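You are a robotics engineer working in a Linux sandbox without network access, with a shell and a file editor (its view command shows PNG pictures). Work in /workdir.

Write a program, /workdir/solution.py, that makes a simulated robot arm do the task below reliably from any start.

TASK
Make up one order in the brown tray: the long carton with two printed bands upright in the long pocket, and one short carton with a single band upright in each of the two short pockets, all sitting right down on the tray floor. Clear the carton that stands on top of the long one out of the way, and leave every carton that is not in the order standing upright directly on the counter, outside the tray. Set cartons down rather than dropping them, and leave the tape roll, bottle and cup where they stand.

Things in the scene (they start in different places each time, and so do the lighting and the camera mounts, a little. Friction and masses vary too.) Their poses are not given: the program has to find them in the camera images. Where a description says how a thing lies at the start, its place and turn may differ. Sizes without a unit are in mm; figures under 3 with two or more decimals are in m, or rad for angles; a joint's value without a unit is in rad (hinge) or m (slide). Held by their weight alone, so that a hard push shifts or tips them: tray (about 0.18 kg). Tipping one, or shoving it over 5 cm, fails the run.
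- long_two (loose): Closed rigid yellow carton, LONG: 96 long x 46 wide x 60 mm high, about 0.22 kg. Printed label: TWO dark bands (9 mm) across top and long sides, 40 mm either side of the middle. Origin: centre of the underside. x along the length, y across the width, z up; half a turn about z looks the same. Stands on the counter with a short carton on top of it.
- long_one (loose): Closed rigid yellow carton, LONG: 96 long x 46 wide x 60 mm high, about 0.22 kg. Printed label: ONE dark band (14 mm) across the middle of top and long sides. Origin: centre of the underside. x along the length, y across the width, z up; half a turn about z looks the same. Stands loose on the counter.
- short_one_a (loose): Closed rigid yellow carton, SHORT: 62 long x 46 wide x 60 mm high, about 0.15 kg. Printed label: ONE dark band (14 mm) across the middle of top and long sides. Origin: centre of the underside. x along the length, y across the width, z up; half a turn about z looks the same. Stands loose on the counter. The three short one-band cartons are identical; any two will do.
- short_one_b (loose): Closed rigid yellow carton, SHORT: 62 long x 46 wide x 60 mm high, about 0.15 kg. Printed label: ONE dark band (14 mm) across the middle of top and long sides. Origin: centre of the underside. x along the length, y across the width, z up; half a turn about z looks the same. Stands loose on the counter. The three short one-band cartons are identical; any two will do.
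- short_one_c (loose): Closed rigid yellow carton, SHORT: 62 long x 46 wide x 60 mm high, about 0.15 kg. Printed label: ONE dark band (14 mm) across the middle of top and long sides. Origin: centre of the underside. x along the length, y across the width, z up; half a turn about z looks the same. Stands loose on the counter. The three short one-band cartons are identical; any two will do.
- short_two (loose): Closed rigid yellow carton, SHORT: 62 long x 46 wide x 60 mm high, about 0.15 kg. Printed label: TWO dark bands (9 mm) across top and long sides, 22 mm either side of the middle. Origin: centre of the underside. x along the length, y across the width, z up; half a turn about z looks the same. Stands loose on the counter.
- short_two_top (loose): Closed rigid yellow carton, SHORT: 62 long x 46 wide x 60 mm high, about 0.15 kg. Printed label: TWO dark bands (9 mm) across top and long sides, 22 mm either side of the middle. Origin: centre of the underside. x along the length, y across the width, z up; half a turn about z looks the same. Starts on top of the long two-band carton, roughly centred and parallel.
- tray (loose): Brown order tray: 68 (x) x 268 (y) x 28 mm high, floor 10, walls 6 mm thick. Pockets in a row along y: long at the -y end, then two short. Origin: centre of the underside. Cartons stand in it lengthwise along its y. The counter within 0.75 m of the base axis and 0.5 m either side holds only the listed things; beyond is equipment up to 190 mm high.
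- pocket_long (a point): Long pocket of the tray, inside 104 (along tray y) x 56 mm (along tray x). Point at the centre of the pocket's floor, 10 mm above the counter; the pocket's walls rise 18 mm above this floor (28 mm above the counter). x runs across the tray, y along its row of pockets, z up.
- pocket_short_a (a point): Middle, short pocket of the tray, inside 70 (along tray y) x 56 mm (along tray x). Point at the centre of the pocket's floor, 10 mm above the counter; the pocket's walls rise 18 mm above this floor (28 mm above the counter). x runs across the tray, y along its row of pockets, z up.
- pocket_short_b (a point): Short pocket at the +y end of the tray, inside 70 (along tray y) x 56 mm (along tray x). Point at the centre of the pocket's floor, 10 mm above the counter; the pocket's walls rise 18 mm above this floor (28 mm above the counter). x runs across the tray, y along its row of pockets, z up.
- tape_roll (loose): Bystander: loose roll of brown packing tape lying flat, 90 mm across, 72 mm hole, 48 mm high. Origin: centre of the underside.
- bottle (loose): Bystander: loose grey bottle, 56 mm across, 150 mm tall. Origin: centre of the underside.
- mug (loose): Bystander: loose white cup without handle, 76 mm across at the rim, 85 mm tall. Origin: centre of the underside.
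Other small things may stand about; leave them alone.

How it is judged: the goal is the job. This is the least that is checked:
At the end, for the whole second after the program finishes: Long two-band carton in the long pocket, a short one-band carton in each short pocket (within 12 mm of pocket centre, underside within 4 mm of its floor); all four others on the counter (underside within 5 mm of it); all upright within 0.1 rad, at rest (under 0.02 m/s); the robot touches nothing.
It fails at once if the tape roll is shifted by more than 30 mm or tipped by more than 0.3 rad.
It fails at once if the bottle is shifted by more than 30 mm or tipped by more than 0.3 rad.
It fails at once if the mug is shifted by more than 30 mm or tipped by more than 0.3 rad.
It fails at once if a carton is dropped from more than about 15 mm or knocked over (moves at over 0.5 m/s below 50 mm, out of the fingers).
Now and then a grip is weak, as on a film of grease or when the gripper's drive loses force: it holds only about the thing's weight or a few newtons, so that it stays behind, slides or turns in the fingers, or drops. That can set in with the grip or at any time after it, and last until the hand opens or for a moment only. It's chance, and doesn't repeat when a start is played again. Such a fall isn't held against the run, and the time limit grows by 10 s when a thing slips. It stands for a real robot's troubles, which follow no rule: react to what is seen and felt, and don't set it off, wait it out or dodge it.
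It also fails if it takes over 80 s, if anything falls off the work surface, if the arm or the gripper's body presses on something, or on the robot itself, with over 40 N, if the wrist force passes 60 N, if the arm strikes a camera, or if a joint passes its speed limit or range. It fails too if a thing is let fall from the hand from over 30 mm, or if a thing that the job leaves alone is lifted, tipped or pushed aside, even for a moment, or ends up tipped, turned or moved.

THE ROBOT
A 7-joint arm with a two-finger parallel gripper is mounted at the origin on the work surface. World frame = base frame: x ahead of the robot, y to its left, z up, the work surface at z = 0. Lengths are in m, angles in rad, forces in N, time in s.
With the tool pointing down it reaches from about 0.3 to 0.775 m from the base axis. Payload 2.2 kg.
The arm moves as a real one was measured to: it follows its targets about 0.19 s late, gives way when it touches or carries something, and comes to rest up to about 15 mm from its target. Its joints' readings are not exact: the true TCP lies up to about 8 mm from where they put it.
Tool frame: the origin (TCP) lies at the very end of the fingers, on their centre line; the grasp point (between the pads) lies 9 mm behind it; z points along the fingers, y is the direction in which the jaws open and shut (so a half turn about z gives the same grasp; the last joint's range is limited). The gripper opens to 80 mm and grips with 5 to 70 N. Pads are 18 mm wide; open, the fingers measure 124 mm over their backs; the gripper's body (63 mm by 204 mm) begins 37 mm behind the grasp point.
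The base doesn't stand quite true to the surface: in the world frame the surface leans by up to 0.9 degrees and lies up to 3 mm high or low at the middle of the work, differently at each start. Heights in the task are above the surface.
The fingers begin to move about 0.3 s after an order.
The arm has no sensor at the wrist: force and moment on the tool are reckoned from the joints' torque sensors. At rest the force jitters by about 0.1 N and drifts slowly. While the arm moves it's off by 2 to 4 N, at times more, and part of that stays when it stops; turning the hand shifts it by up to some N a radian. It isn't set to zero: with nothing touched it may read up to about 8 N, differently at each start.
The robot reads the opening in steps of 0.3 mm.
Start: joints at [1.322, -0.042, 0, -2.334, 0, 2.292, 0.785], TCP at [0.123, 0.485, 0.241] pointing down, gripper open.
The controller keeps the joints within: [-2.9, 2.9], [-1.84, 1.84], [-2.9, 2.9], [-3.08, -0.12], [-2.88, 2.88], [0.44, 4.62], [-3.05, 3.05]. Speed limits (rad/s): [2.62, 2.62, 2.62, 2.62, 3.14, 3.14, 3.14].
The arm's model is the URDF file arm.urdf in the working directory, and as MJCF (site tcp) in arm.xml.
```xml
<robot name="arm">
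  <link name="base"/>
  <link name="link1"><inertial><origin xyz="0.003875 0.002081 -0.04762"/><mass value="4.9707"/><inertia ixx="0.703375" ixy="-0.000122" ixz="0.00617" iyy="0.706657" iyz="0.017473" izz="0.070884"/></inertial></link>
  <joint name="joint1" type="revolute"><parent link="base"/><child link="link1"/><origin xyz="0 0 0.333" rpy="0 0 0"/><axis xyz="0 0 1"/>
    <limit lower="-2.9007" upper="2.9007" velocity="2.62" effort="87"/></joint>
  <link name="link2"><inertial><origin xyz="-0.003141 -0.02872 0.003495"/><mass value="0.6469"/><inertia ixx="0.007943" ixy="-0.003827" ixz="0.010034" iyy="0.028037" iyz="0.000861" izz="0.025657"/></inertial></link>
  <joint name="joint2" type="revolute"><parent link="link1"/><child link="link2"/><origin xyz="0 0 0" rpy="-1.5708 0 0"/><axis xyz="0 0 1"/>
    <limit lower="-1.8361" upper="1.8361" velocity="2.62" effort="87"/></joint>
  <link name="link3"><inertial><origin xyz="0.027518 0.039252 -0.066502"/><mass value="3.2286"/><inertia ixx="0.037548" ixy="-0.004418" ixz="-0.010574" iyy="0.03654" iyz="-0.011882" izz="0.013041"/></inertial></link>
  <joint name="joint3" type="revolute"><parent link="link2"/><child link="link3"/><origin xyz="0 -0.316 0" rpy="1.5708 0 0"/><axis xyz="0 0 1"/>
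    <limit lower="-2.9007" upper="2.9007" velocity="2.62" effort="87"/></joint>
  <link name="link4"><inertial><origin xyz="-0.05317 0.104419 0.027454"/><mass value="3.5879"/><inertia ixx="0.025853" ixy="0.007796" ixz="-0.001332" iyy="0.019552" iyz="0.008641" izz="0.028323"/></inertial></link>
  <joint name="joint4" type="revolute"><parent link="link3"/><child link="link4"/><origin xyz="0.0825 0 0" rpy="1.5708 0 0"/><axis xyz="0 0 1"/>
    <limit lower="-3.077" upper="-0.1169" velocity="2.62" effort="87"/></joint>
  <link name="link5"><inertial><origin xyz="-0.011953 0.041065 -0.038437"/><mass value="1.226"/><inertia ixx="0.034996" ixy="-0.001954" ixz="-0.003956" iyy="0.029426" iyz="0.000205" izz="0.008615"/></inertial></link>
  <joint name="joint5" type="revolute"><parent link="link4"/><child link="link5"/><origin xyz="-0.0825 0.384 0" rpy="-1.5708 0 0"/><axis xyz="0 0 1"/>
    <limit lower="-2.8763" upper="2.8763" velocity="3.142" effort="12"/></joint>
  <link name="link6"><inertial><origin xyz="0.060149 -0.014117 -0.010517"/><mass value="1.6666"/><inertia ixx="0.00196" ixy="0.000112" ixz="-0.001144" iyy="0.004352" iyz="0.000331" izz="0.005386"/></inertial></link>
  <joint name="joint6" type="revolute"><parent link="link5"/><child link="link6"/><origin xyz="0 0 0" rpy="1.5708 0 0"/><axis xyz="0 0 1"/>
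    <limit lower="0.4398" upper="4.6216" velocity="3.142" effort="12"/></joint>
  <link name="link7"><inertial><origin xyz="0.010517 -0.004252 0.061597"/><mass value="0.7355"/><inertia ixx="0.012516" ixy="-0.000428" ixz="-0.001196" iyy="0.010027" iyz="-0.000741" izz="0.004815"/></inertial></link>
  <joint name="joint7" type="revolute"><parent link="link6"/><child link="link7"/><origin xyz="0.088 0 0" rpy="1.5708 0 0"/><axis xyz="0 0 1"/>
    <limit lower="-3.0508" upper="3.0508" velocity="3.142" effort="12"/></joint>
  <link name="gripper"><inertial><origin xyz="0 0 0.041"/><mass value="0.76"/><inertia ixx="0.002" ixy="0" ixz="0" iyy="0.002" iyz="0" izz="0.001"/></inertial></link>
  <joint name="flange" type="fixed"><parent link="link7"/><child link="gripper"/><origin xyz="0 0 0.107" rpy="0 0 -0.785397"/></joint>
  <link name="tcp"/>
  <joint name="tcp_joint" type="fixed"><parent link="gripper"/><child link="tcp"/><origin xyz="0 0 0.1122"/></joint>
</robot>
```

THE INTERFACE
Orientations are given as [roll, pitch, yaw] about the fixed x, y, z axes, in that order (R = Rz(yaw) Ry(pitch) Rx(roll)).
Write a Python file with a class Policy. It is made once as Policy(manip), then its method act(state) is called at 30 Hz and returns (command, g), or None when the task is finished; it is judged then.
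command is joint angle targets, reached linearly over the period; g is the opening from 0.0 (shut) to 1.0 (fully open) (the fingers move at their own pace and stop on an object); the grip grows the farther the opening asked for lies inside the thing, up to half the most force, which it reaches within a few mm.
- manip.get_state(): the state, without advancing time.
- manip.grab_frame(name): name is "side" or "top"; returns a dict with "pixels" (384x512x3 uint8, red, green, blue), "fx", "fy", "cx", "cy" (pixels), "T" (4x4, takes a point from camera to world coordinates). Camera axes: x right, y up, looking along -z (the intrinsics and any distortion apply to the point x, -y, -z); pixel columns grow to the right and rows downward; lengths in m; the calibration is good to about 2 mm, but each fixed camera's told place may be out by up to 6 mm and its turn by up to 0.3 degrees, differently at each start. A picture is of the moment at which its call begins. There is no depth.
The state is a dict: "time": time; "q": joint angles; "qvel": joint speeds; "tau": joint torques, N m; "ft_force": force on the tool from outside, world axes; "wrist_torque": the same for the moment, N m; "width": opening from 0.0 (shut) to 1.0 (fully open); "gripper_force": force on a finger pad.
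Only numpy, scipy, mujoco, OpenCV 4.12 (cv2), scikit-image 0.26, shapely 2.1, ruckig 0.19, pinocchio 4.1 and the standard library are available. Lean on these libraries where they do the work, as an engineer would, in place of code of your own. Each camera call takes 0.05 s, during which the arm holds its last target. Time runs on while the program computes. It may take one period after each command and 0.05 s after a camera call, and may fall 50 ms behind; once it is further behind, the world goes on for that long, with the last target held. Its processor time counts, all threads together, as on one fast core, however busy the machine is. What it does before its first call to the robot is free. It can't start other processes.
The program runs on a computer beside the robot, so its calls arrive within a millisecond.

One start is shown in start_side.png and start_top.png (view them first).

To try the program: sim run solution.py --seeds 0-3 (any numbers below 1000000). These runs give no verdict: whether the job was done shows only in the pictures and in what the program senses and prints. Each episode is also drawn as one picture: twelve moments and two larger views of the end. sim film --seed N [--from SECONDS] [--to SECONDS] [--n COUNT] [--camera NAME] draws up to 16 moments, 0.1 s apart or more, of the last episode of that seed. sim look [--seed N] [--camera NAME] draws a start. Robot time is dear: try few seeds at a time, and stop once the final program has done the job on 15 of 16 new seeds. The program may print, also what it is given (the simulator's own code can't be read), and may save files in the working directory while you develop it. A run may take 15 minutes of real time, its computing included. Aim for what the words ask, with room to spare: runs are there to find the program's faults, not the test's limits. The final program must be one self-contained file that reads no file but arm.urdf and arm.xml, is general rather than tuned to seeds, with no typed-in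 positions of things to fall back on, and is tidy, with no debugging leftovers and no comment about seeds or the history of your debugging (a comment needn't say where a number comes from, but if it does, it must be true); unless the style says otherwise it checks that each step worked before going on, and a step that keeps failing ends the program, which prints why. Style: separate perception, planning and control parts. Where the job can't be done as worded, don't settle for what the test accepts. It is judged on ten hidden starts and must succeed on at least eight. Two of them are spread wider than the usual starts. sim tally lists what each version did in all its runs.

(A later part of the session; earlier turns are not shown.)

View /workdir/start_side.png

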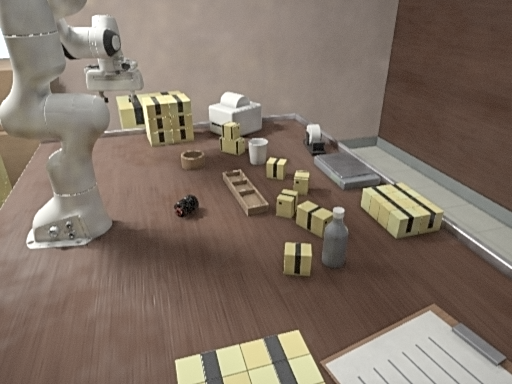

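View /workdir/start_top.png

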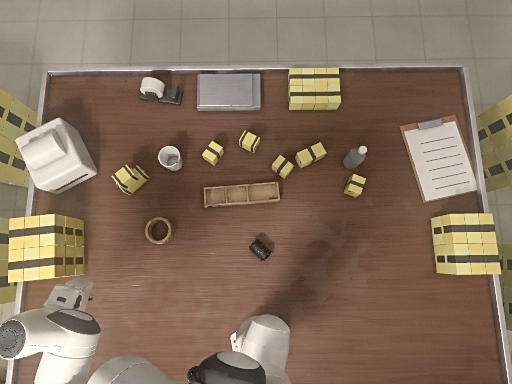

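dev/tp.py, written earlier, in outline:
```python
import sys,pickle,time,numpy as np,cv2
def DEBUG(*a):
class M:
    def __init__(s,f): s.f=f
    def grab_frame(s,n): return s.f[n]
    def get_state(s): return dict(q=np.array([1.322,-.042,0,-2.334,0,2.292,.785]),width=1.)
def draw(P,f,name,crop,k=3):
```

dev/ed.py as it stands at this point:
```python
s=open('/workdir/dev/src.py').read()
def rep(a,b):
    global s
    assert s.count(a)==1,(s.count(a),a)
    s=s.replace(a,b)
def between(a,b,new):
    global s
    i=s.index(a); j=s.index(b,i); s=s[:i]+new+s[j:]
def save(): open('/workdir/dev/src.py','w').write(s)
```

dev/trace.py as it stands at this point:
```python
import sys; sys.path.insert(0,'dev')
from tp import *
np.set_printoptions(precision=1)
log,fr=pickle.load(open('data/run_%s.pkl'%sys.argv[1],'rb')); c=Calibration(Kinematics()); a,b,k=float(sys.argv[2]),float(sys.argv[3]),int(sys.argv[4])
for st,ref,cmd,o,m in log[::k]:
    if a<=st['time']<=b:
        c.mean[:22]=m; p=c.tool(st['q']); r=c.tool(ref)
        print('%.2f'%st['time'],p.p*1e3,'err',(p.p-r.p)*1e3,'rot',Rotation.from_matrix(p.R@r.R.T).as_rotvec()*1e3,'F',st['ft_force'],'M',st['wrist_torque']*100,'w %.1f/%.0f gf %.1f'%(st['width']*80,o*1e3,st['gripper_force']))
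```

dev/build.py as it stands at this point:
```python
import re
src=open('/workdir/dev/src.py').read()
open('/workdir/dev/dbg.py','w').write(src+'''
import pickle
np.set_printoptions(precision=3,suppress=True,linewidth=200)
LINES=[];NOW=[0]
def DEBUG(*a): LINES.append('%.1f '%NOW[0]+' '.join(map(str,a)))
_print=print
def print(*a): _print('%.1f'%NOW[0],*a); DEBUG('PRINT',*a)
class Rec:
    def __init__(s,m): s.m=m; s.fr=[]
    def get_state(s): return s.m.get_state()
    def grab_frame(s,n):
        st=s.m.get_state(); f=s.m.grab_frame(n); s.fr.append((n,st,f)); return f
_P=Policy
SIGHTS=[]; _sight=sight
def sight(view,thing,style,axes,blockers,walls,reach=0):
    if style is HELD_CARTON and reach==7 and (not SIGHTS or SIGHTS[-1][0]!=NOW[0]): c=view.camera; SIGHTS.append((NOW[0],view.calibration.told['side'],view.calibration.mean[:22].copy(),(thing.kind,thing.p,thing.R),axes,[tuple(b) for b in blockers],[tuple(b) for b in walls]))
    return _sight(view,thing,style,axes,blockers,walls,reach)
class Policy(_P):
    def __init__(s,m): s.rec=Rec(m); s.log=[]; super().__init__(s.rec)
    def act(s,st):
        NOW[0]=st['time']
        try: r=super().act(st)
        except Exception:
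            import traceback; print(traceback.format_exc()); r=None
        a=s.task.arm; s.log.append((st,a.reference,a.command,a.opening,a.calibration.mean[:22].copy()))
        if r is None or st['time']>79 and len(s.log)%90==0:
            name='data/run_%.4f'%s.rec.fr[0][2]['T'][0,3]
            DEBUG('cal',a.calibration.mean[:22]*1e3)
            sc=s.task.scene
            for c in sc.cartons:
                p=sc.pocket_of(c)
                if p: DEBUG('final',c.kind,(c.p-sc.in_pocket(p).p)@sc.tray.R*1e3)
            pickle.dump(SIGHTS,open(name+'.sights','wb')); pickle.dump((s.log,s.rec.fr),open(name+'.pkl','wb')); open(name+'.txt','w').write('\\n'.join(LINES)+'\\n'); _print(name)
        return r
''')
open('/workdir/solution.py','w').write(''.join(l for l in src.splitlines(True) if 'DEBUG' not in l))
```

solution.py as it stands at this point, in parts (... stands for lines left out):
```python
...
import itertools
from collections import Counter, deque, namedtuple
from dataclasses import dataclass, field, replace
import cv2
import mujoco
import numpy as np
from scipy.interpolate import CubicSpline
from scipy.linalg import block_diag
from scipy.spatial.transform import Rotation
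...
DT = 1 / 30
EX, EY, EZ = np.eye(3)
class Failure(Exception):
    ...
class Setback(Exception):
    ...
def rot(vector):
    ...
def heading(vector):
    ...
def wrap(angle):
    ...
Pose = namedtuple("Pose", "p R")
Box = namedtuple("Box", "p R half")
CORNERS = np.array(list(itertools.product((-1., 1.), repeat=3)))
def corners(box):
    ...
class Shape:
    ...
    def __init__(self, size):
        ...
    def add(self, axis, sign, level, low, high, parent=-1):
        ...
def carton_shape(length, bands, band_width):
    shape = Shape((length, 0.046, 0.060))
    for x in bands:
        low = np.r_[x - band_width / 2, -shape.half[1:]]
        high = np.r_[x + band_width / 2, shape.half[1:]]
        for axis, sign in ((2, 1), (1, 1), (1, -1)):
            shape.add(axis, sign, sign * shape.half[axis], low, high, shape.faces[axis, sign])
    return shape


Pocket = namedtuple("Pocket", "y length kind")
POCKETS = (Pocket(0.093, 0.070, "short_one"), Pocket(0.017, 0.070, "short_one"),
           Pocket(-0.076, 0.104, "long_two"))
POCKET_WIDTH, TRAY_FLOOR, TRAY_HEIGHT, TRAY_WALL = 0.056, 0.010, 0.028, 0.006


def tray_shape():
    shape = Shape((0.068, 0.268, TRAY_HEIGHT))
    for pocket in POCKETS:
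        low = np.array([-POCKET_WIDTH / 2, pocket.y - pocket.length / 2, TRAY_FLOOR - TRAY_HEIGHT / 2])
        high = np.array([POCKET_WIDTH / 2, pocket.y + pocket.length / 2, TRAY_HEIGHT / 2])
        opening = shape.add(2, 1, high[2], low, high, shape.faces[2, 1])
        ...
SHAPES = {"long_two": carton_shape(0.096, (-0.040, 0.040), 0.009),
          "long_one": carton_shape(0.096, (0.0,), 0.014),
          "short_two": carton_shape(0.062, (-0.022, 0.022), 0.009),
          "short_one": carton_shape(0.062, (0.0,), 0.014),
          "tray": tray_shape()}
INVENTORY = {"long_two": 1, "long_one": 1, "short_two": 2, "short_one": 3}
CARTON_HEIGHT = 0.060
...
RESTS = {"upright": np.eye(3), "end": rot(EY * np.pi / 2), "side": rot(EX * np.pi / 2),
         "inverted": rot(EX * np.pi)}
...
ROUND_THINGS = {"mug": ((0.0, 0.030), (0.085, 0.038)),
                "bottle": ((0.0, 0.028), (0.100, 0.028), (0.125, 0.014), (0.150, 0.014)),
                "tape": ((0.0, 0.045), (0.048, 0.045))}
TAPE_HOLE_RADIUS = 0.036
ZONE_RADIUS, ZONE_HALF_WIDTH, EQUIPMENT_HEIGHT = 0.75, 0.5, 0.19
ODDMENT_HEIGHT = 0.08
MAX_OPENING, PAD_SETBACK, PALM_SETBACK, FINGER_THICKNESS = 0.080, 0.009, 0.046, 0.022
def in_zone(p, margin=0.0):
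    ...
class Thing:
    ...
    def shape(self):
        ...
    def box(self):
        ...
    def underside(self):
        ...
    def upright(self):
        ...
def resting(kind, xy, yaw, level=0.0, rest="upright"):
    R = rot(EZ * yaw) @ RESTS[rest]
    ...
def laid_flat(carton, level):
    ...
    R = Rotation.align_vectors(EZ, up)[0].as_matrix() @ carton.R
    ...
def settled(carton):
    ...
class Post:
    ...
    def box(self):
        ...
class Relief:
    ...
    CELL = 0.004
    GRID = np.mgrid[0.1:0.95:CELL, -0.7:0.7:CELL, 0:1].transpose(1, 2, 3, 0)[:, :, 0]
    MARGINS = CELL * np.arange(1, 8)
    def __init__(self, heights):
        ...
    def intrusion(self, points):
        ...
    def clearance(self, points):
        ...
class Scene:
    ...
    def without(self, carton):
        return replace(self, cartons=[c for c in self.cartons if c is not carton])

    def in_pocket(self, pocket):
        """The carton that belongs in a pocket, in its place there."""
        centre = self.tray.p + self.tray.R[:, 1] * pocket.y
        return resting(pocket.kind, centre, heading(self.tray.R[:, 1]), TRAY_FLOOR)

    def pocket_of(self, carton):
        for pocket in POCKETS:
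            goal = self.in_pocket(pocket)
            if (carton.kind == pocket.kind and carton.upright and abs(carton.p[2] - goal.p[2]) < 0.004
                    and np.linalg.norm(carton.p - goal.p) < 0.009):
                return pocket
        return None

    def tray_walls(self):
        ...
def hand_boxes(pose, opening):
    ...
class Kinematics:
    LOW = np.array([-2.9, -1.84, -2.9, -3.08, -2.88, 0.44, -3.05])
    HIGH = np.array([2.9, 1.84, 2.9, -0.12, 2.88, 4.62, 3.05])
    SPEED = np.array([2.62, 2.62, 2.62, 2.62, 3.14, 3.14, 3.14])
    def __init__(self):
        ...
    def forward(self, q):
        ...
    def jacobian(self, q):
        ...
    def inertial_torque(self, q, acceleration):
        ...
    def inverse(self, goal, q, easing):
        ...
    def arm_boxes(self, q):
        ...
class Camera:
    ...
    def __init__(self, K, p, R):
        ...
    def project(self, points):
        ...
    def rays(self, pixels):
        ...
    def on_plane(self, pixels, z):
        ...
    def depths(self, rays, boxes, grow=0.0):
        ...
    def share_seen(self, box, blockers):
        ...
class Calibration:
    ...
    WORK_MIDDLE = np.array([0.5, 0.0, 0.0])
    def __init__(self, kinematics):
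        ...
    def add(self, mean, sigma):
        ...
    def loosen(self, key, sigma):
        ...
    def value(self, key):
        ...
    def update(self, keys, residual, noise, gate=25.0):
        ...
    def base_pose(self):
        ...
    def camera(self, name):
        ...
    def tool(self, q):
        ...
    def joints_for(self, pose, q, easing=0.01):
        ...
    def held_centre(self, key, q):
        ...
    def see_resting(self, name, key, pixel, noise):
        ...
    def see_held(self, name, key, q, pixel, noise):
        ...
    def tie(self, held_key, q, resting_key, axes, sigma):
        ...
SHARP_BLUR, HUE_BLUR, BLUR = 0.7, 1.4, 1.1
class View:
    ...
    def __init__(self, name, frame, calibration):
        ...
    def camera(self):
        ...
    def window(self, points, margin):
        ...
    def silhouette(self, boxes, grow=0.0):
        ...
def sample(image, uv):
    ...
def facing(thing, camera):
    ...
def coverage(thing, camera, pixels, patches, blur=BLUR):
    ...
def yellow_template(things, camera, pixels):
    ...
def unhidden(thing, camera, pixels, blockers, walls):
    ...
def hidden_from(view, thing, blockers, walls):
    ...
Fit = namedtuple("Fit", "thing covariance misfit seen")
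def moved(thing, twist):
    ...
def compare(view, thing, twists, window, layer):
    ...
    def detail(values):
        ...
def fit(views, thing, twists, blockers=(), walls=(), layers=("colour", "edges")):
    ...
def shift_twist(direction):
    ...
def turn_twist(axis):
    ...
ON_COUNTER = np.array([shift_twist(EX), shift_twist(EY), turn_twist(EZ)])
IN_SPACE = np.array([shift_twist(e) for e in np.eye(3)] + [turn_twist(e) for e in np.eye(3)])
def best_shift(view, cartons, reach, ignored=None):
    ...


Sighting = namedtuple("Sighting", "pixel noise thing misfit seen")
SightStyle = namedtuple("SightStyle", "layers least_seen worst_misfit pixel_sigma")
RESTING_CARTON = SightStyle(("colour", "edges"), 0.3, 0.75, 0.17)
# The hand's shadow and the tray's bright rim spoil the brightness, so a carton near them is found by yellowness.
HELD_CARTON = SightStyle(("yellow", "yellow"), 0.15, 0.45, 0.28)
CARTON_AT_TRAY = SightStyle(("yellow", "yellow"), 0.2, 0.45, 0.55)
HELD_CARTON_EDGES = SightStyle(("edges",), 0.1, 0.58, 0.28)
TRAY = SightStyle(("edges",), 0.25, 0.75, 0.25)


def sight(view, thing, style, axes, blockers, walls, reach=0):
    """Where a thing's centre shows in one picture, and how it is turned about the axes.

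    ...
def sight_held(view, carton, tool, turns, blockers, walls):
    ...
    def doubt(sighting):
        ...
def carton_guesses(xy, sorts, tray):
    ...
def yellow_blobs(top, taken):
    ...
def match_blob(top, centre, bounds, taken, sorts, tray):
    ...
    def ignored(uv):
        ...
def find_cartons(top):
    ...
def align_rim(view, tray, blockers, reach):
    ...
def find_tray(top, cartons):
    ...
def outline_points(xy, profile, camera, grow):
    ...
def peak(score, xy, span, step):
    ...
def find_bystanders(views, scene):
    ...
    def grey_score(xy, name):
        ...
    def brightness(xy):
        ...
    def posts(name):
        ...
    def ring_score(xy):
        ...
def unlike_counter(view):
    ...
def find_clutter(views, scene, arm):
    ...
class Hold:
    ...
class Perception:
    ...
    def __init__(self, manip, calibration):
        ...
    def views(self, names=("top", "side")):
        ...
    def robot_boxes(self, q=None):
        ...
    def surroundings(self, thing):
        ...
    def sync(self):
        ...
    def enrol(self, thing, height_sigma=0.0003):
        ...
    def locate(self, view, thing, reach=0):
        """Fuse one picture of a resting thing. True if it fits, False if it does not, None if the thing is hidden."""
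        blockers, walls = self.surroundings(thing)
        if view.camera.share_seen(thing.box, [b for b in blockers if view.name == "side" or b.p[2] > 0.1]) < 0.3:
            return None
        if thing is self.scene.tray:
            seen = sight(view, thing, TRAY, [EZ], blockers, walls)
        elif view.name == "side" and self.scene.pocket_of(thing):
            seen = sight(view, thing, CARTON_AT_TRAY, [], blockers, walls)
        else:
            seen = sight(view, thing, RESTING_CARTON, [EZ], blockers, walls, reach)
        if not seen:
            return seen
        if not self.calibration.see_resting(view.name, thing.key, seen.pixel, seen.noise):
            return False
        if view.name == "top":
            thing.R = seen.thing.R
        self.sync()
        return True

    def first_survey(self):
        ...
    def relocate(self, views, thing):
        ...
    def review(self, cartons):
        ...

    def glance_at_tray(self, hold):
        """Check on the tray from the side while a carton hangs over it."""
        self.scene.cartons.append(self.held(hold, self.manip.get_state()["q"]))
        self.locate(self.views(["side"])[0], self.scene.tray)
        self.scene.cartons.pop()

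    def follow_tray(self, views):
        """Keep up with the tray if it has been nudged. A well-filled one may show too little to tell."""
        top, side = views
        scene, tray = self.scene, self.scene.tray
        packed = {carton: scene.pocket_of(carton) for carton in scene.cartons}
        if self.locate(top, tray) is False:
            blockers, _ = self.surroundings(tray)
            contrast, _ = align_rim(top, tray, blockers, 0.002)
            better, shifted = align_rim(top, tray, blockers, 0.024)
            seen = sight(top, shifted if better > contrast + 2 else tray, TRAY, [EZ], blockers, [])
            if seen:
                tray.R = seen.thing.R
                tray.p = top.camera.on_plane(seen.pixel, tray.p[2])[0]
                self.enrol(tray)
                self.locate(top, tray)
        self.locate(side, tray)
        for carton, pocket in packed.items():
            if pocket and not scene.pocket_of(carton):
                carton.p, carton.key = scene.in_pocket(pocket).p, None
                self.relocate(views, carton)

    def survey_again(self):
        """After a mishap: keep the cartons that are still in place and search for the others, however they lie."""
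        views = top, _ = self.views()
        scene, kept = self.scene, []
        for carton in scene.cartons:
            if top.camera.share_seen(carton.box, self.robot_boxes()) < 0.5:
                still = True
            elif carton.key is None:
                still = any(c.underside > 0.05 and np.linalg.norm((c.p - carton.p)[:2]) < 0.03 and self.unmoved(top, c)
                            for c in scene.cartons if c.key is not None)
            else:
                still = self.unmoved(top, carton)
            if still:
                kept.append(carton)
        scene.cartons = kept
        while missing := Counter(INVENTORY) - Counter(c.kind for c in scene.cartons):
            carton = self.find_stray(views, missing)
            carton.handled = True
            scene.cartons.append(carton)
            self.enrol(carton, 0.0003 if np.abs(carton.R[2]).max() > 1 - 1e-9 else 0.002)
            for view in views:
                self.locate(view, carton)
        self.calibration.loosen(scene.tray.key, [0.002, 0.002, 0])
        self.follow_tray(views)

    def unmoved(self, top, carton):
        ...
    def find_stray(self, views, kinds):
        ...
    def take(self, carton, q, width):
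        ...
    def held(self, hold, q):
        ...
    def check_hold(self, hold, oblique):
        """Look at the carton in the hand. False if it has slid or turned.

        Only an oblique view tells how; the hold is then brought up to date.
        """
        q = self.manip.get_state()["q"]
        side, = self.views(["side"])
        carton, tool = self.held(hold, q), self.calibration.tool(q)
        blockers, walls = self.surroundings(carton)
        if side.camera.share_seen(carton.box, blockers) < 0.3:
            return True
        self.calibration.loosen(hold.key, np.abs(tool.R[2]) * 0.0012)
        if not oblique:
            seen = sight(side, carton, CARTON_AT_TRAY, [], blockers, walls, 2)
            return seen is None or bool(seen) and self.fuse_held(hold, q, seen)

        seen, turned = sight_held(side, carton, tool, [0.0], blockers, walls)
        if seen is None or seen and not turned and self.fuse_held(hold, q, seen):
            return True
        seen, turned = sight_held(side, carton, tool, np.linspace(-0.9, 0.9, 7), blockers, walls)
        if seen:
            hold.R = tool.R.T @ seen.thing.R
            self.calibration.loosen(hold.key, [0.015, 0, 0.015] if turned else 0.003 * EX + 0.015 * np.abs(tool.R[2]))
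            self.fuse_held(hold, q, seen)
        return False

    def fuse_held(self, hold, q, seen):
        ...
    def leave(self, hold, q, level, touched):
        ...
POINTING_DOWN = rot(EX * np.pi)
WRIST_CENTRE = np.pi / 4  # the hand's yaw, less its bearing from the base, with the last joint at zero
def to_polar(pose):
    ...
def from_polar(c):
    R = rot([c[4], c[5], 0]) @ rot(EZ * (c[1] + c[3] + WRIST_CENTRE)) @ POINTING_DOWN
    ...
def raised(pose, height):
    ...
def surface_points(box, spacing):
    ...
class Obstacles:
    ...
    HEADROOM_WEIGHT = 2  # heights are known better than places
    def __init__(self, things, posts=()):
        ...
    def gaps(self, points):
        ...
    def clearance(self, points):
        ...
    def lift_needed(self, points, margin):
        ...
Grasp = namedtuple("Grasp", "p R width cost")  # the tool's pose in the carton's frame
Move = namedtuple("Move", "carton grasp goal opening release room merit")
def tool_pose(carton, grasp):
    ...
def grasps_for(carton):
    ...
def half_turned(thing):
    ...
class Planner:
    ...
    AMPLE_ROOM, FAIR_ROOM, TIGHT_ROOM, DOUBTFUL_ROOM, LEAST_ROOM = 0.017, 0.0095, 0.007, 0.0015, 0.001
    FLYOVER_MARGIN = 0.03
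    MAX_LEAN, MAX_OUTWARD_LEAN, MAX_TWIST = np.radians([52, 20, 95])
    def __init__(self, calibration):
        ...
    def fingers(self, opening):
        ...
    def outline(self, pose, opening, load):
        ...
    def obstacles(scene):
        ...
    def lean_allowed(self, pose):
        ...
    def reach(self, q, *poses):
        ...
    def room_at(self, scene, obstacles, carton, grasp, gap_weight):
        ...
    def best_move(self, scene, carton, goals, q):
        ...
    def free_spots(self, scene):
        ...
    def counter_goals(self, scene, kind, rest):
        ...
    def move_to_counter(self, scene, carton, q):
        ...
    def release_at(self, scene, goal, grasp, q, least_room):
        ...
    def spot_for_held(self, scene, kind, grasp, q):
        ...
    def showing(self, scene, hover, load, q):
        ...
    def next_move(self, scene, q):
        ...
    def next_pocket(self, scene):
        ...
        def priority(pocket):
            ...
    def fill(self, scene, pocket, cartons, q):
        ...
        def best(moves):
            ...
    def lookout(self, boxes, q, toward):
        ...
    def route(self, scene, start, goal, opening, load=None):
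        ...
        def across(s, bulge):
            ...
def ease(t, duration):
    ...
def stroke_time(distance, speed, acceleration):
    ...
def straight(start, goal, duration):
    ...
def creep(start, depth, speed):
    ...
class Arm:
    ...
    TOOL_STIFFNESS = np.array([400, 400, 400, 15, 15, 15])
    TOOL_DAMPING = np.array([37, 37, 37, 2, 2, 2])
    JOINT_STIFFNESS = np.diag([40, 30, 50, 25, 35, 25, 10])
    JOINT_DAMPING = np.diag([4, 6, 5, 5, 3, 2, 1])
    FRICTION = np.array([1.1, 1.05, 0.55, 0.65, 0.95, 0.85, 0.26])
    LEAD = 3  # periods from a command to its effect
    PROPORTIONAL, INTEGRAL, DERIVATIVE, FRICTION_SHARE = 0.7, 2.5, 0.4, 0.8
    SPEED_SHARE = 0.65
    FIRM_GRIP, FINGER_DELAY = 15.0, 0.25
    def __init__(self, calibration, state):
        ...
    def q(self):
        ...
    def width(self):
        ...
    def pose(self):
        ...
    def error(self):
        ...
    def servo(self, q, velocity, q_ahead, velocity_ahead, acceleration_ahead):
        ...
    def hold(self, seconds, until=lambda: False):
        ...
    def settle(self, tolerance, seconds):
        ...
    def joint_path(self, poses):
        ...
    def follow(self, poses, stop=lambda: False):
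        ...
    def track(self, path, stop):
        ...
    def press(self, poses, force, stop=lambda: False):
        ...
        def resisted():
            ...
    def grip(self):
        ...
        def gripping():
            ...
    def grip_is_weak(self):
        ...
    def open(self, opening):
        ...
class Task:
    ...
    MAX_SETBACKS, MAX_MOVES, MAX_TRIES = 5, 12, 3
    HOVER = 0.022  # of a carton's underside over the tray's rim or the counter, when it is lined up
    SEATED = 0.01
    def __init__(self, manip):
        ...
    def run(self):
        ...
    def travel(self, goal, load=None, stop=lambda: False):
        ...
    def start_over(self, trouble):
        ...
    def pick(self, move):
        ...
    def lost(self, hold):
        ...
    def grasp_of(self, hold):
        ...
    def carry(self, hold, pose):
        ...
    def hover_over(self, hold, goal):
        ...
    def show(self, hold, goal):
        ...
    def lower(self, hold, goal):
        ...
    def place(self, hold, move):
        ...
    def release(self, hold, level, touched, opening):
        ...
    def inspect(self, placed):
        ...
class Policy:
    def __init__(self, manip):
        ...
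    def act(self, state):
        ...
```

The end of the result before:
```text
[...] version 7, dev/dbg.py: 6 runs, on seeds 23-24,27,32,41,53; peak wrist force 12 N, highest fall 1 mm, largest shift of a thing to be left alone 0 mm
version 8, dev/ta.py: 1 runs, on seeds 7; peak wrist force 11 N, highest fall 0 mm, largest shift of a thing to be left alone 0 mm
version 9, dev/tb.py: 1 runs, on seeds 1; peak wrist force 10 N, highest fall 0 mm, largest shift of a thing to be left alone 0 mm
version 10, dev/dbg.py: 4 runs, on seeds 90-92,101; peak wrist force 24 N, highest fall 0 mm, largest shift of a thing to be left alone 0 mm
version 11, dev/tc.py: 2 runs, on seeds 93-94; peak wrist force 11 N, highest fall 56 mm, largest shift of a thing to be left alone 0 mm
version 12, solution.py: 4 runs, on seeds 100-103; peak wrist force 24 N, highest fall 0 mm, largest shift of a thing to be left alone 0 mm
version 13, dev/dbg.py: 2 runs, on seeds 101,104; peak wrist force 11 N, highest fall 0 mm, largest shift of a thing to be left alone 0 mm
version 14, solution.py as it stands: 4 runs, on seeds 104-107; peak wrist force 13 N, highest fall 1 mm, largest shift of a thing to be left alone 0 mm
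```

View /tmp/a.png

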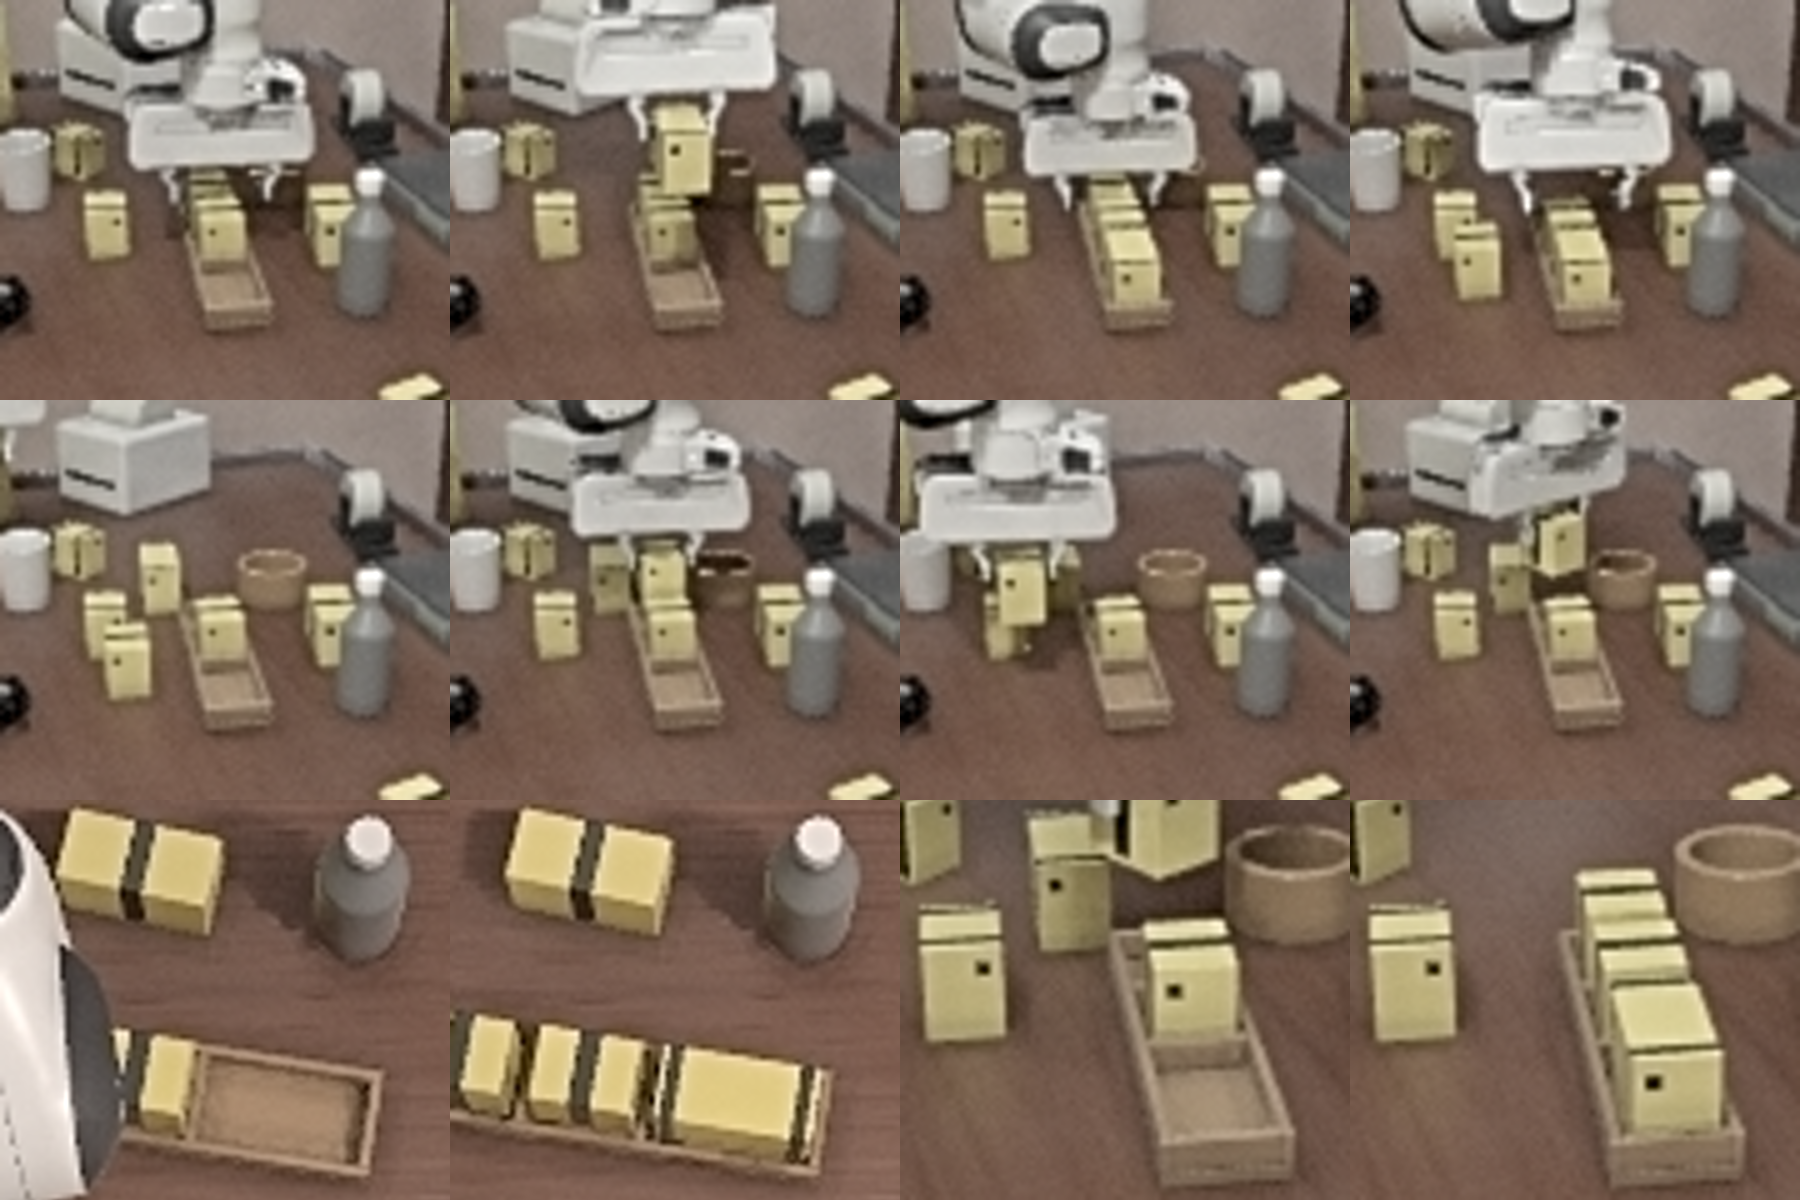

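```bash
cd /workdir && export OMP_NUM_THREADS=1; cat > dev/replay.py <<'E'
import sys; sys.path.insert(0,'dev')
from tp import *
class RM:
    def __init__(s,log,fr): s.fr=list(fr); s.st=log[0][0]
    def get_state(s): return s.st
    def grab_frame(s,n):
        i=min((i for i,f in enumerate(s.fr) if f[0]==n),key=lambda i:abs(s.fr[i][1]['time']-s.st['time'])); return s.fr[i][2]
def replay(r):
    log,fr=pickle.load(open('data/run_%s.pkl'%r,'rb')); m=RM(log,fr); P=Policy(m)
    for l in log:
        m.st=l[0]
        if P.act(l[0]) is None: break
    return P
E
cat > /tmp/r.py <<'E'
import sys; sys.path.insert(0,'dev')
from replay import *
_f=Perception.follow_tray
def f(self,views):
    top,side=views; tray=self.scene.tray; b,_=self.surroundings(tray); rng=np.random.default_rng(0)
    d=lambda t:'(%.1f %.1f %.3f)'%(*((t.p-tray.p)@tray.R*1e3)[:2],wrap(heading(t.R[:,0])-heading(tray.R[:,0])))
    S=TRAY; out=[]
    for k in range(4):
        t=moved(tray,np.r_[rng.normal(0,.001,2),0,0,0,rng.normal(0,.005)]); s=sight(top,t,S,[EZ],b,[]); out.append(d(s.thing)+' m%.2f'%s.misfit if s else str(s))
    c,_=align_rim(top,tray,b,.002); better,sh=align_rim(top,tray,b,.024); s=sight(top,sh,S,[EZ],b,[])
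    print('%.1f'%self.manip.st['time'],*out,'| wide %.1f %.1f'%(c,better),d(sh),s and d(s.thing))
    _f(self,views)
Perception.follow_tray=f
for r in sys.argv[1:]: print(r); replay(r)
E
python /tmp/r.py 0.2684 0.2240 0.2447 0.2657 0.2246
```

```text
0.2684
13.7 (-0.3 0.6 -0.001) m0.49 (-0.3 0.6 -0.001) m0.49 (-0.4 0.6 -0.001) m0.49 (-0.4 0.6 -0.001) m0.49 | wide 14.0 14.0 (0.1 0.1 0.001) (-0.3 0.6 -0.001)
24.3 (-0.3 0.1 0.001) m0.53 (-0.3 0.1 0.001) m0.53 (-0.3 -0.0 0.001) m0.53 (-0.3 0.1 0.001) m0.53 | wide 12.8 12.8 (0.1 0.1 0.006) (-0.3 0.1 0.001)
36.2 (-0.4 -0.0 0.002) m0.45 (-0.4 0.1 0.002) m0.45 (-0.4 0.1 0.001) m0.45 (-0.4 0.0 0.001) m0.45 | wide 11.0 11.0 (0.1 0.1 0.006) (-0.4 0.1 0.001)
48.4 (-0.3 0.8 -0.000) m0.49 (-0.9 -8.2 -0.002) m0.68 (-0.3 0.8 -0.001) m0.49 (-0.9 -8.2 -0.002) m0.68 | wide 0.0 9.4 (0.3 -8.0 0.006) (-0.8 -9.7 -0.002)
The order is complete.
0.2240
14.2 (-0.2 0.9 -0.003) m0.47 (-0.2 0.9 -0.003) m0.47 (-0.2 0.9 -0.003) m0.47 (-0.2 0.9 -0.003) m0.47 | wide 14.1 14.1 (-0.6 -0.6 0.001) (-0.2 0.9 -0.003)
26.9 (-0.1 -0.1 -0.003) m0.61 (-0.2 -0.1 -0.003) m0.61 (-0.1 -0.1 -0.003) m0.61 (-0.2 -0.2 -0.003) m0.61 | wide 9.3 9.3 (-0.6 0.8 0.011) (-0.2 -0.2 -0.003)
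38.5 (-0.4 0.1 0.003) m0.59 (-0.4 0.1 0.003) m0.59 (-0.4 0.1 0.003) m0.59 (-0.4 0.1 0.003) m0.59 | wide 4.3 5.7 (-0.8 -22.6 0.016) False
50.0 False (-4.5 4.5 -0.002) m0.74 False (-4.5 4.5 -0.001) m0.74 | wide -1.8 2.1 (-1.7 -11.1 0.016) False
The order is complete.
0.2447
11.9 (-0.3 0.4 -0.002) m0.51 (-0.4 0.4 -0.002) m0.51 (-0.4 0.4 -0.002) m0.51 (-0.4 0.4 -0.002) m0.51 | wide 16.4 16.4 (-2.0 1.3 0.001) (-0.4 0.4 -0.002)
23.2 (-0.8 0.5 0.001) m0.51 (-0.8 0.5 0.001) m0.51 (-0.8 0.5 0.001) m0.51 (-0.8 0.5 0.001) m0.51 | wide 14.3 14.3 (-2.0 1.3 0.006) (-0.8 0.5 0.001)
34.2 (-1.5 0.5 0.003) m0.46 (-1.4 0.5 0.003) m0.46 (-1.5 0.5 0.003) m0.46 (-1.5 0.5 0.004) m0.46 | wide 13.0 13.0 (-1.9 0.7 0.001) (-1.4 0.5 0.003)
45.8 (-1.1 0.1 -0.002) m0.45 (-1.2 0.1 -0.002) m0.44 (-1.2 0.1 -0.002) m0.44 (-1.4 0.1 0.001) m0.44 | wide 17.6 17.6 (-1.1 -1.9 -0.010) (-1.5 0.1 -0.001)
The order is complete.
0.2657
12.3 (-0.4 0.2 -0.004) m0.48 (-0.4 0.2 -0.004) m0.48 (-0.4 0.2 -0.004) m0.48 (-0.4 0.2 -0.004) m0.48 | wide 11.9 11.9 (-0.0 1.4 -0.005) (-0.4 0.2 -0.004)
22.8 (-0.6 0.3 0.006) m0.60 (-0.6 0.3 0.006) m0.60 (-0.6 0.3 0.006) m0.60 (-0.5 0.3 0.006) m0.60 | wide 9.0 9.0 (-0.7 0.7 0.005) (-0.5 0.3 0.006)
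34.8 (-0.6 -0.0 0.002) m0.61 (-0.6 -0.0 0.002) m0.61 (-0.6 -0.0 0.002) m0.61 (-0.5 -0.0 0.002) m0.61 | wide 3.6 3.5 (-1.0 24.1 0.006) (-1.0 17.1 0.008)
46.0 False False False False | wide 8.3 8.4 (-0.9 -3.3 -0.005) False
The order is complete.
0.2246
11.7 (-0.2 0.4 0.004) m0.40 (-0.2 0.4 0.004) m0.40 (-0.1 0.4 0.003) m0.40 (-0.2 0.4 0.004) m0.40 | wide 17.1 17.1 (0.7 1.5 -0.005) (-0.2 0.4 0.004)
22.3 (-0.1 0.1 -0.001) m0.48 (-0.1 0.1 -0.001) m0.48 (-0.2 0.1 -0.001) m0.48 (-0.2 0.1 -0.001) m0.48 | wide 8.1 8.1 (-0.0 1.4 0.001) (-0.1 0.1 -0.001)
34.4 (-0.3 -0.0 0.000) m0.58 (-0.3 -0.0 0.000) m0.58 (-0.2 -0.0 0.000) m0.58 (-0.3 0.0 0.000) m0.58 | wide 2.7 3.9 (-0.4 22.8 0.005) (-0.5 20.7 0.003)
45.8 (-1.3 2.9 0.001) m0.62 (-1.3 3.0 0.001) m0.62 (-1.3 2.9 0.001) m0.62 (-1.3 3.0 0.001) m0.62 | wide -0.7 7.9 (-1.5 -12.8 0.006) (-1.2 -7.9 0.004)
The order is complete.
```

```bash
cd /workdir && export OMP_NUM_THREADS=1; python - <<'E'
import sys; sys.path.insert(0,'dev')
from ed import *
s=open('dev/src.py').read()
a=s.index("    def follow_tray"); b=s.index("    def survey_again")
rep(s[a:b],'''    def follow_tray(self, views):
        """Keep up with the tray if it has been nudged. Cartons in it hide its rim, but show where it has gone."""
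        top, side = views
        scene, tray = self.scene, self.scene.tray
        packed = {c: pocket for c in scene.cartons if (pocket := scene.pocket_of(c))}
        if len(packed) == len(POCKETS):
            return
        blockers, _ = self.surroundings(tray)
        fits, guess = self.locate(top, tray), None
        if fits is not None and len(packed) < 2:
            (contrast, _), (better, shifted) = (align_rim(top, tray, blockers, reach) for reach in (0.002, 0.024))
            guess = shifted if better > contrast + 2 else None if fits else tray
        elif fits is False:
            for carton in packed:
                self.relocate(views, carton)
            guess = replace(tray, p=tray.p + np.mean([c.p - scene.in_pocket(packed[c]).p for c in packed], 0))
        seen = guess and sight(top, guess, TRAY, [EZ], blockers, [])
        if seen:
            found = replace(seen.thing, p=top.camera.on_plane(seen.pixel, tray.p[2])[0])
            if all(np.linalg.norm(replace(scene, tray=found).in_pocket(pocket).p - carton.p) < 0.007
                   for carton, pocket in packed.items()):
                DEBUG('  tray moved', found.p - tray.p)
                tray.p, tray.R = found.p, found.R
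                self.enrol(tray)
                self.locate(top, tray)
        self.locate(side, tray)

''')
rep('''    def pocket_of(self, carton):
''','''    def pocket_of(self, carton):
        """The pocket that a carton rightly stands in. Only between a pocket's walls can it reach the floor."""
''')
rep("np.linalg.norm(carton.p - goal.p) < 0.009","np.linalg.norm(carton.p - goal.p) < 0.02")
rep('''HELD_CARTON_EDGES =''','''PACKED_CARTON = SightStyle(("yellow", "yellow"), 0.2, 0.45, 1.0)
HELD_CARTON_EDGES =''')
rep("seen = sight(view, thing, CARTON_AT_TRAY, [], blockers, walls)","seen = sight(view, thing, PACKED_CARTON, [], blockers, walls)")
rep("CARTON_AT_TRAY = ","HOVERING_CARTON = "); rep("CARTON_AT_TRAY,","HOVERING_CARTON,")
save()
E
python dev/build.py; awk 'length>120' solution.py
cat > /tmp/r.py <<'E'
import sys; sys.path.insert(0,'dev')
from replay import *
import copy
_f=Perception.follow_tray
def f(self,views):
    sc=self.scene; tray=sc.tray; c=self.calibration; out=[]
    keep=(c.mean.copy(),c.covariance.copy(),list(c.slots),[(t,t.p.copy(),t.R.copy(),t.key) for t in sc.cartons+[tray]]); p0,R0=tray.p.copy(),tray.R.copy()
    for dx,dy,da in ((0,0,0),(0,.009,0),(0,-.009,0),(.006,0,0),(.004,.004,.04),(0,.015,0)):
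        tray.p=p0+R0@[dx,dy,0]; tray.R=rot(EZ*da)@R0; c.mean[c.slots[tray.key]]+=R0@[dx,dy,0]
        _f(self,views); out.append('(%4.1f %5.1f %6.3f)'%(*((tray.p-p0)@R0*1e3)[:2],wrap(heading(tray.R[:,0])-heading(R0[:,0]))))
        c.mean,c.covariance,c.slots=keep[0].copy(),keep[1].copy(),list(keep[2])
        for t,p,R,k in keep[3]: t.p,t.R,t.key=p.copy(),R.copy(),k
    print('%.1f'%self.manip.st['time'],sum(bool(sc.pocket_of(x)) for x in sc.cartons),*out)
    _f(self,views)
Perception.follow_tray=f
for r in sys.argv[1:]: print(r); replay(r)
E
python /tmp/r.py 0.2684 0.2240 0.2447 0.2657 0.2246
```

```text
0.2684
13.7 0 ( 0.0   0.0 -0.001) ( 0.0  -0.0 -0.001) (-0.0  -0.0 -0.001) ( 1.4   0.2 -0.001) ( 1.0   1.3 -0.001) ( 0.0  -0.0 -0.001)
24.3 1 ( 0.0  -0.2  0.001) (-0.0  -0.3  0.001) ( 0.0  -0.3  0.001) ( 1.4  -0.1  0.001) ( 1.0   1.2  0.001) (-0.0  -0.3  0.001)
36.2 2 (-0.2  -0.1  0.002) (-0.4  12.6  0.003) (-0.4 -10.9  0.003) ( 1.2   0.1  0.002) ( 0.7   1.3  0.002) (-0.4  15.5  0.003)
Setback: the hand met something on the way down.
42.2 2 ( 0.2  -0.5  0.000) ( 0.6   3.5  0.000) (-0.3  -4.3  0.000) ( 1.1  -0.3  0.000) ( 1.0   1.5  0.040) ( 0.0  15.0  0.000)
Setback: the hand met something on the way down.
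Stopped: a carton is lost: long_two, short_two.
0.2240
14.2 0 ( 0.1   0.2 -0.003) ( 0.1   0.3 -0.003) ( 0.1   0.3 -0.003) ( 1.5   0.4 -0.003) ( 1.1   1.5 -0.003) ( 0.0   0.3 -0.003)
26.9 1 ( 0.0  -0.2 -0.003) (-0.1  -0.3 -0.003) (-0.1  -0.4 -0.003) ( 1.5   0.0 -0.004) ( 1.1   1.2 -0.003) (-0.1  -0.3 -0.003)
38.5 2 (-0.0  -0.0  0.003) (-0.1  -0.1  0.002) (-0.9  -9.0  0.004) ( 1.5   0.2  0.001) ( 1.1   1.3  0.003) (-0.8  17.9  0.007)
50.0 3 ( 0.0   0.0  0.000) ( 0.0   9.0  0.000) (-0.0  -9.0  0.000) ( 6.0  -0.0  0.000) ( 4.0   4.0  0.040) ( 0.0  15.0  0.000)
The order is complete.
0.2447
11.9 0 ( 0.1   0.2 -0.002) ( 0.2   0.2 -0.002) ( 0.1   0.1 -0.002) ( 1.6   0.4 -0.001) ( 1.1   1.5 -0.002) ( 0.2   0.2 -0.002)
23.2 1 (-0.0   0.2  0.001) ( 0.6  10.2 -0.003) (-0.1   0.1  0.001) ( 1.5   0.3  0.002) ( 1.0   1.5  0.001) ( 0.7  18.9 -0.003)
34.2 2 (-0.2   0.2  0.004) ( 0.4  10.3 -0.002) (-0.1  -9.6  0.001) ( 1.4   0.3  0.001) ( 0.9   1.6  0.003) (-0.6  18.5  0.002)
45.8 3 ( 0.0   0.0  0.000) (-0.0   9.0  0.000) ( 0.0  -9.0  0.000) ( 6.0   0.0  0.000) ( 4.0   4.0  0.040) (-0.0  15.0  0.000)
The order is complete.
0.2657
12.3 0 (-0.1  -0.0 -0.004) (-0.1  -0.1 -0.004) (-0.1  -0.0 -0.004) ( 1.3   0.2 -0.004) ( 0.9   1.3 -0.004) (-0.1   0.0 -0.004)
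22.8 1 (-0.3   0.1  0.006) (-0.4   0.1  0.006) (-0.3   0.1  0.006) ( 1.2   0.2  0.006) ( 0.8   1.5  0.006) (-0.3   0.1  0.006)
34.8 2 (-0.3  -0.2  0.001) (-0.5  -0.3  0.001) (-0.5  -0.3  0.001) ( 1.1  -0.0  0.001) ( 0.7   1.2  0.001) (-0.5  13.8  0.006)
46.0 3 ( 0.0   0.0  0.000) (-0.0   9.0  0.000) ( 0.0  -9.0  0.000) ( 6.0  -0.0  0.000) ( 4.0   4.0  0.040) ( 0.0  15.0  0.000)
The order is complete.
0.2246
11.7 0 ( 0.0   0.0  0.004) (-0.0   0.0  0.004) (-0.0  -0.0  0.004) ( 1.2   0.1  0.004) ( 0.8   1.2  0.004) (-0.0   0.0  0.004)
22.3 1 (-0.1  -0.1 -0.001) (-0.1  -0.2 -0.001) (-0.1  -0.2 -0.001) ( 1.2  -0.0 -0.001) ( 0.8   1.1 -0.001) (-0.1  -0.2 -0.001)
34.4 2 (-0.1  -0.2  0.000) (-0.2   9.4  0.001) (-0.2  -0.2  0.001) ( 1.2  -0.1  0.000) ( 0.8   1.1  0.000) (-0.2  11.8  0.001)
45.8 3 ( 0.0   0.0  0.000) (-0.0   9.0  0.000) ( 0.0  -9.0  0.000) ( 6.0   0.0  0.000) ( 4.0   4.0  0.040) ( 0.0  15.0  0.000)
The order is complete.
```

```bash
cd /workdir && export OMP_NUM_THREADS=1; python - <<'E'
import sys; sys.path.insert(0,'dev')
from ed import *
s=open('dev/src.py').read()
a=s.index("        blockers, _ = self.surroundings(tray)\n        fits, guess"); b=s.index("    def survey_again")
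rep(s[a:b],'''
        def offsets(of_tray):
            return np.reshape([c.p - replace(scene, tray=of_tray).in_pocket(packed[c]).p for c in packed], (-1, 3))

        def holds_cartons(of_tray):
            return np.all(np.linalg.norm(offsets(of_tray), axis=1) < POCKET_PLAY)

        blockers, _ = self.surroundings(tray)
        fits, guess = self.locate(top, tray), None
        if packed and (fits is False or not holds_cartons(tray)):
            for carton in packed:
                self.relocate(views, carton)
            guess = replace(tray, p=tray.p + offsets(tray).mean(0))
        elif fits is False:
            _, guess = align_rim(top, tray, blockers, 0.024)
        seen = guess and sight(top, guess, TRAY, [EZ], blockers, [])
        if seen and holds_cartons(seen.thing):
            DEBUG('  tray moved', seen.thing.p - tray.p)
            tray.p, tray.R = top.camera.on_plane(seen.pixel, tray.p[2])[0], seen.thing.R
            self.enrol(tray)
            self.locate(top, tray)
        self.locate(side, tray)

''')
rep('''0.056, 0.010, 0.028, 0.006
''','''0.056, 0.010, 0.028, 0.006
POCKET_PLAY = 0.007  # the farthest a carton in a pocket can be from its centre
''')
save()
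E
python dev/build.py; awk 'length>120' solution.py; python /tmp/r.py 0.2684 0.2240 0.2447 0.2657 0.2246
```

```text
0.2684
13.7 0 ( 0.0   0.0 -0.001) ( 0.0  -0.0 -0.001) (-0.6  -9.6 -0.000) ( 1.4   0.2 -0.001) ( 1.0   1.3 -0.001) (-0.7  17.1 -0.000)
24.3 1 ( 0.0  -0.2  0.001) ( 0.0  -0.3  0.000) ( 0.0  -0.3  0.000) ( 1.4  -0.1  0.001) ( 1.0   1.2  0.001) ( 0.0  -0.3  0.000)
36.2 2 (-0.2  -0.1  0.002) (-0.4  -0.2  0.001) (-0.4  -0.1  0.002) ( 1.2   0.1  0.002) ( 0.7   1.3  0.002) (-0.3  -0.2  0.001)
Setback: the hand met something on the way down.
42.2 2 ( 0.2  -0.5  0.000) ( 0.6   3.5  0.000) (-0.2  -4.3  0.000) ( 1.1  -0.3  0.000) ( 1.0   1.5  0.040) ( 0.0  15.0  0.000)
Setback: the hand met something on the way down.
Stopped: a carton is lost: long_two, short_two.
0.2240
14.2 0 ( 0.1   0.2 -0.003) ( 0.1   0.3 -0.003) (-1.1  -9.0 -0.003) ( 1.5   0.4 -0.003) ( 1.1   1.5 -0.003) (-0.1  16.9 -0.003)
26.9 1 ( 0.0  -0.2 -0.003) (-0.1  -0.3 -0.003) (-0.1  -0.3 -0.003) ( 1.5   0.0 -0.004) ( 1.1   1.2 -0.003) (-0.1  -0.3 -0.003)
38.5 2 (-0.0  -0.0  0.003) (-0.1  -0.1  0.002) (-0.2  -0.1  0.003) ( 1.5   0.2  0.001) ( 1.1   1.3  0.003) (-0.2  -0.2  0.002)
50.0 3 ( 0.0   0.0  0.000) ( 0.0   9.0  0.000) (-0.0  -9.0  0.000) ( 6.0  -0.0  0.000) ( 4.0   4.0  0.040) ( 0.0  15.0  0.000)
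The order is complete.
0.2447
11.9 0 ( 0.1   0.2 -0.002) ( 0.9  11.3 -0.006) (-0.2 -10.6 -0.002) ( 1.6   0.4 -0.001) ( 1.1   1.5 -0.002) ( 0.7  19.6 -0.005)
23.2 1 (-0.0   0.2  0.001) (-0.1   0.1  0.001) (-0.1   0.0  0.001) ( 1.5   0.3  0.002) ( 1.0   1.5  0.001) (-0.0   0.0  0.001)
34.2 2 (-0.2   0.2  0.004) (-0.3   0.1  0.004) (-0.3   0.1  0.003) ( 1.4   0.3  0.001) ( 0.9   1.6  0.003) (-0.3   0.1  0.004)
45.8 3 ( 0.0   0.0  0.000) (-0.0   9.0  0.000) ( 0.0  -9.0  0.000) ( 6.0   0.0  0.000) ( 4.0   4.0  0.040) (-0.0  15.0  0.000)
The order is complete.
0.2657
12.3 0 (-0.1  -0.0 -0.004) (-0.2  11.1 -0.003) (-0.1  -0.0 -0.004) ( 1.3   0.2 -0.004) ( 0.9   1.3 -0.004) (-0.2  13.4 -0.003)
22.8 1 (-0.3   0.1  0.006) (-0.3   0.1  0.006) (-0.3   0.1  0.006) ( 1.2   0.2  0.006) ( 0.8   1.5  0.006) (-0.3   0.1  0.006)
34.8 2 (-0.3  -0.2  0.001) (-0.5  -0.3  0.001) (-0.5  -0.3  0.001) ( 1.1  -0.0  0.001) ( 0.7   1.2  0.001) (-0.5  -0.4  0.001)
46.0 3 ( 0.0   0.0  0.000) (-0.0   9.0  0.000) ( 0.0  -9.0  0.000) ( 6.0  -0.0  0.000) ( 4.0   4.0  0.040) ( 0.0  15.0  0.000)
The order is complete.
0.2246
11.7 0 ( 0.0   0.0  0.004) (-0.1  12.0  0.003) (-0.3 -10.6  0.003) ( 1.2   0.1  0.004) ( 0.8   1.2  0.004) (-0.2  14.2  0.003)
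22.3 1 (-0.1  -0.1 -0.001) (-0.1  -0.2 -0.001) (-0.1  -0.2 -0.001) ( 1.2  -0.0 -0.001) ( 0.8   1.1 -0.001) (-0.1  -0.2 -0.001)
34.4 2 (-0.1  -0.2  0.000) (-0.2  -0.2  0.001) (-0.2  -0.2  0.001) ( 1.2  -0.1  0.000) ( 0.8   1.1  0.000) (-0.2  -0.3  0.000)
45.8 3 ( 0.0   0.0  0.000) (-0.0   9.0  0.000) ( 0.0  -9.0  0.000) ( 6.0   0.0  0.000) ( 4.0   4.0  0.040) ( 0.0  15.0  0.000)
The order is complete.
```

```bash
cd /workdir && export OMP_NUM_THREADS=1; python - <<'E'
import sys; sys.path.insert(0,'dev')
from ed import *
rep('''        elif fits is False:
            _, guess = align_rim(top, tray, blockers, 0.024)
''','''        elif not packed and fits is not None:
            (contrast, _), (better, shifted) = (align_rim(top, tray, blockers, reach) for reach in (0.002, 0.024))
            if better > contrast + 2 or not fits:
                guess = shifted
''')
save()
E
python dev/build.py; awk 'length>120' solution.py; python /tmp/r.py 0.2240 0.2447 0.2657 0.2246 | grep -E "^[0-9.]+ 0 |order"; cat > /tmp/r2.py <<'E'
import sys; sys.path.insert(0,'dev')
from replay import *
_n=Planner.next_move
def n(s,sc,q):
    m=_n(s,sc,q)
    if m: print(m.carton.kind,m.grasp.p,m.room,to_polar(tool_pose(m.carton,m.grasp))[3:])
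    return m
Planner.next_move=n; replay('0.2684')
E
python /tmp/r2.py | head -5
```

```text
14.2 0 ( 0.1   0.2 -0.003) ( 0.1   0.3 -0.003) ( 0.1   0.3 -0.003) ( 1.5   0.4 -0.003) ( 1.1   1.5 -0.003) ( 0.0   0.3 -0.003)
The order is complete.
11.9 0 ( 0.1   0.2 -0.002) ( 0.2   0.2 -0.002) ( 0.1   0.1 -0.002) ( 1.6   0.4 -0.001) ( 1.1   1.5 -0.002) ( 0.2   0.2 -0.002)
The order is complete.
12.3 0 (-0.1  -0.0 -0.004) (-0.1  -0.1 -0.004) (-0.1  -0.0 -0.004) ( 1.3   0.2 -0.004) ( 0.9   1.3 -0.004) (-0.1   0.0 -0.004)
The order is complete.
11.7 0 ( 0.0   0.0  0.004) (-0.0   0.0  0.004) (-0.0  -0.0  0.004) ( 1.2   0.1  0.004) ( 0.8   1.2  0.004) (-0.0   0.0  0.004)
The order is complete.
short_two [0.    0.    0.003] 0.017 [-0.932  0.    -0.   ]
short_one [0.    0.    0.003] 0.017 [-0.563  0.    -0.   ]
short_one [0.    0.    0.003] 0.017 [ 0.545  0.    -0.   ]
long_two [-0.018  0.     0.003] 0.012155740468030581 [-1.04   0.208  0.159]
Setback: the hand met something on the way down.
```

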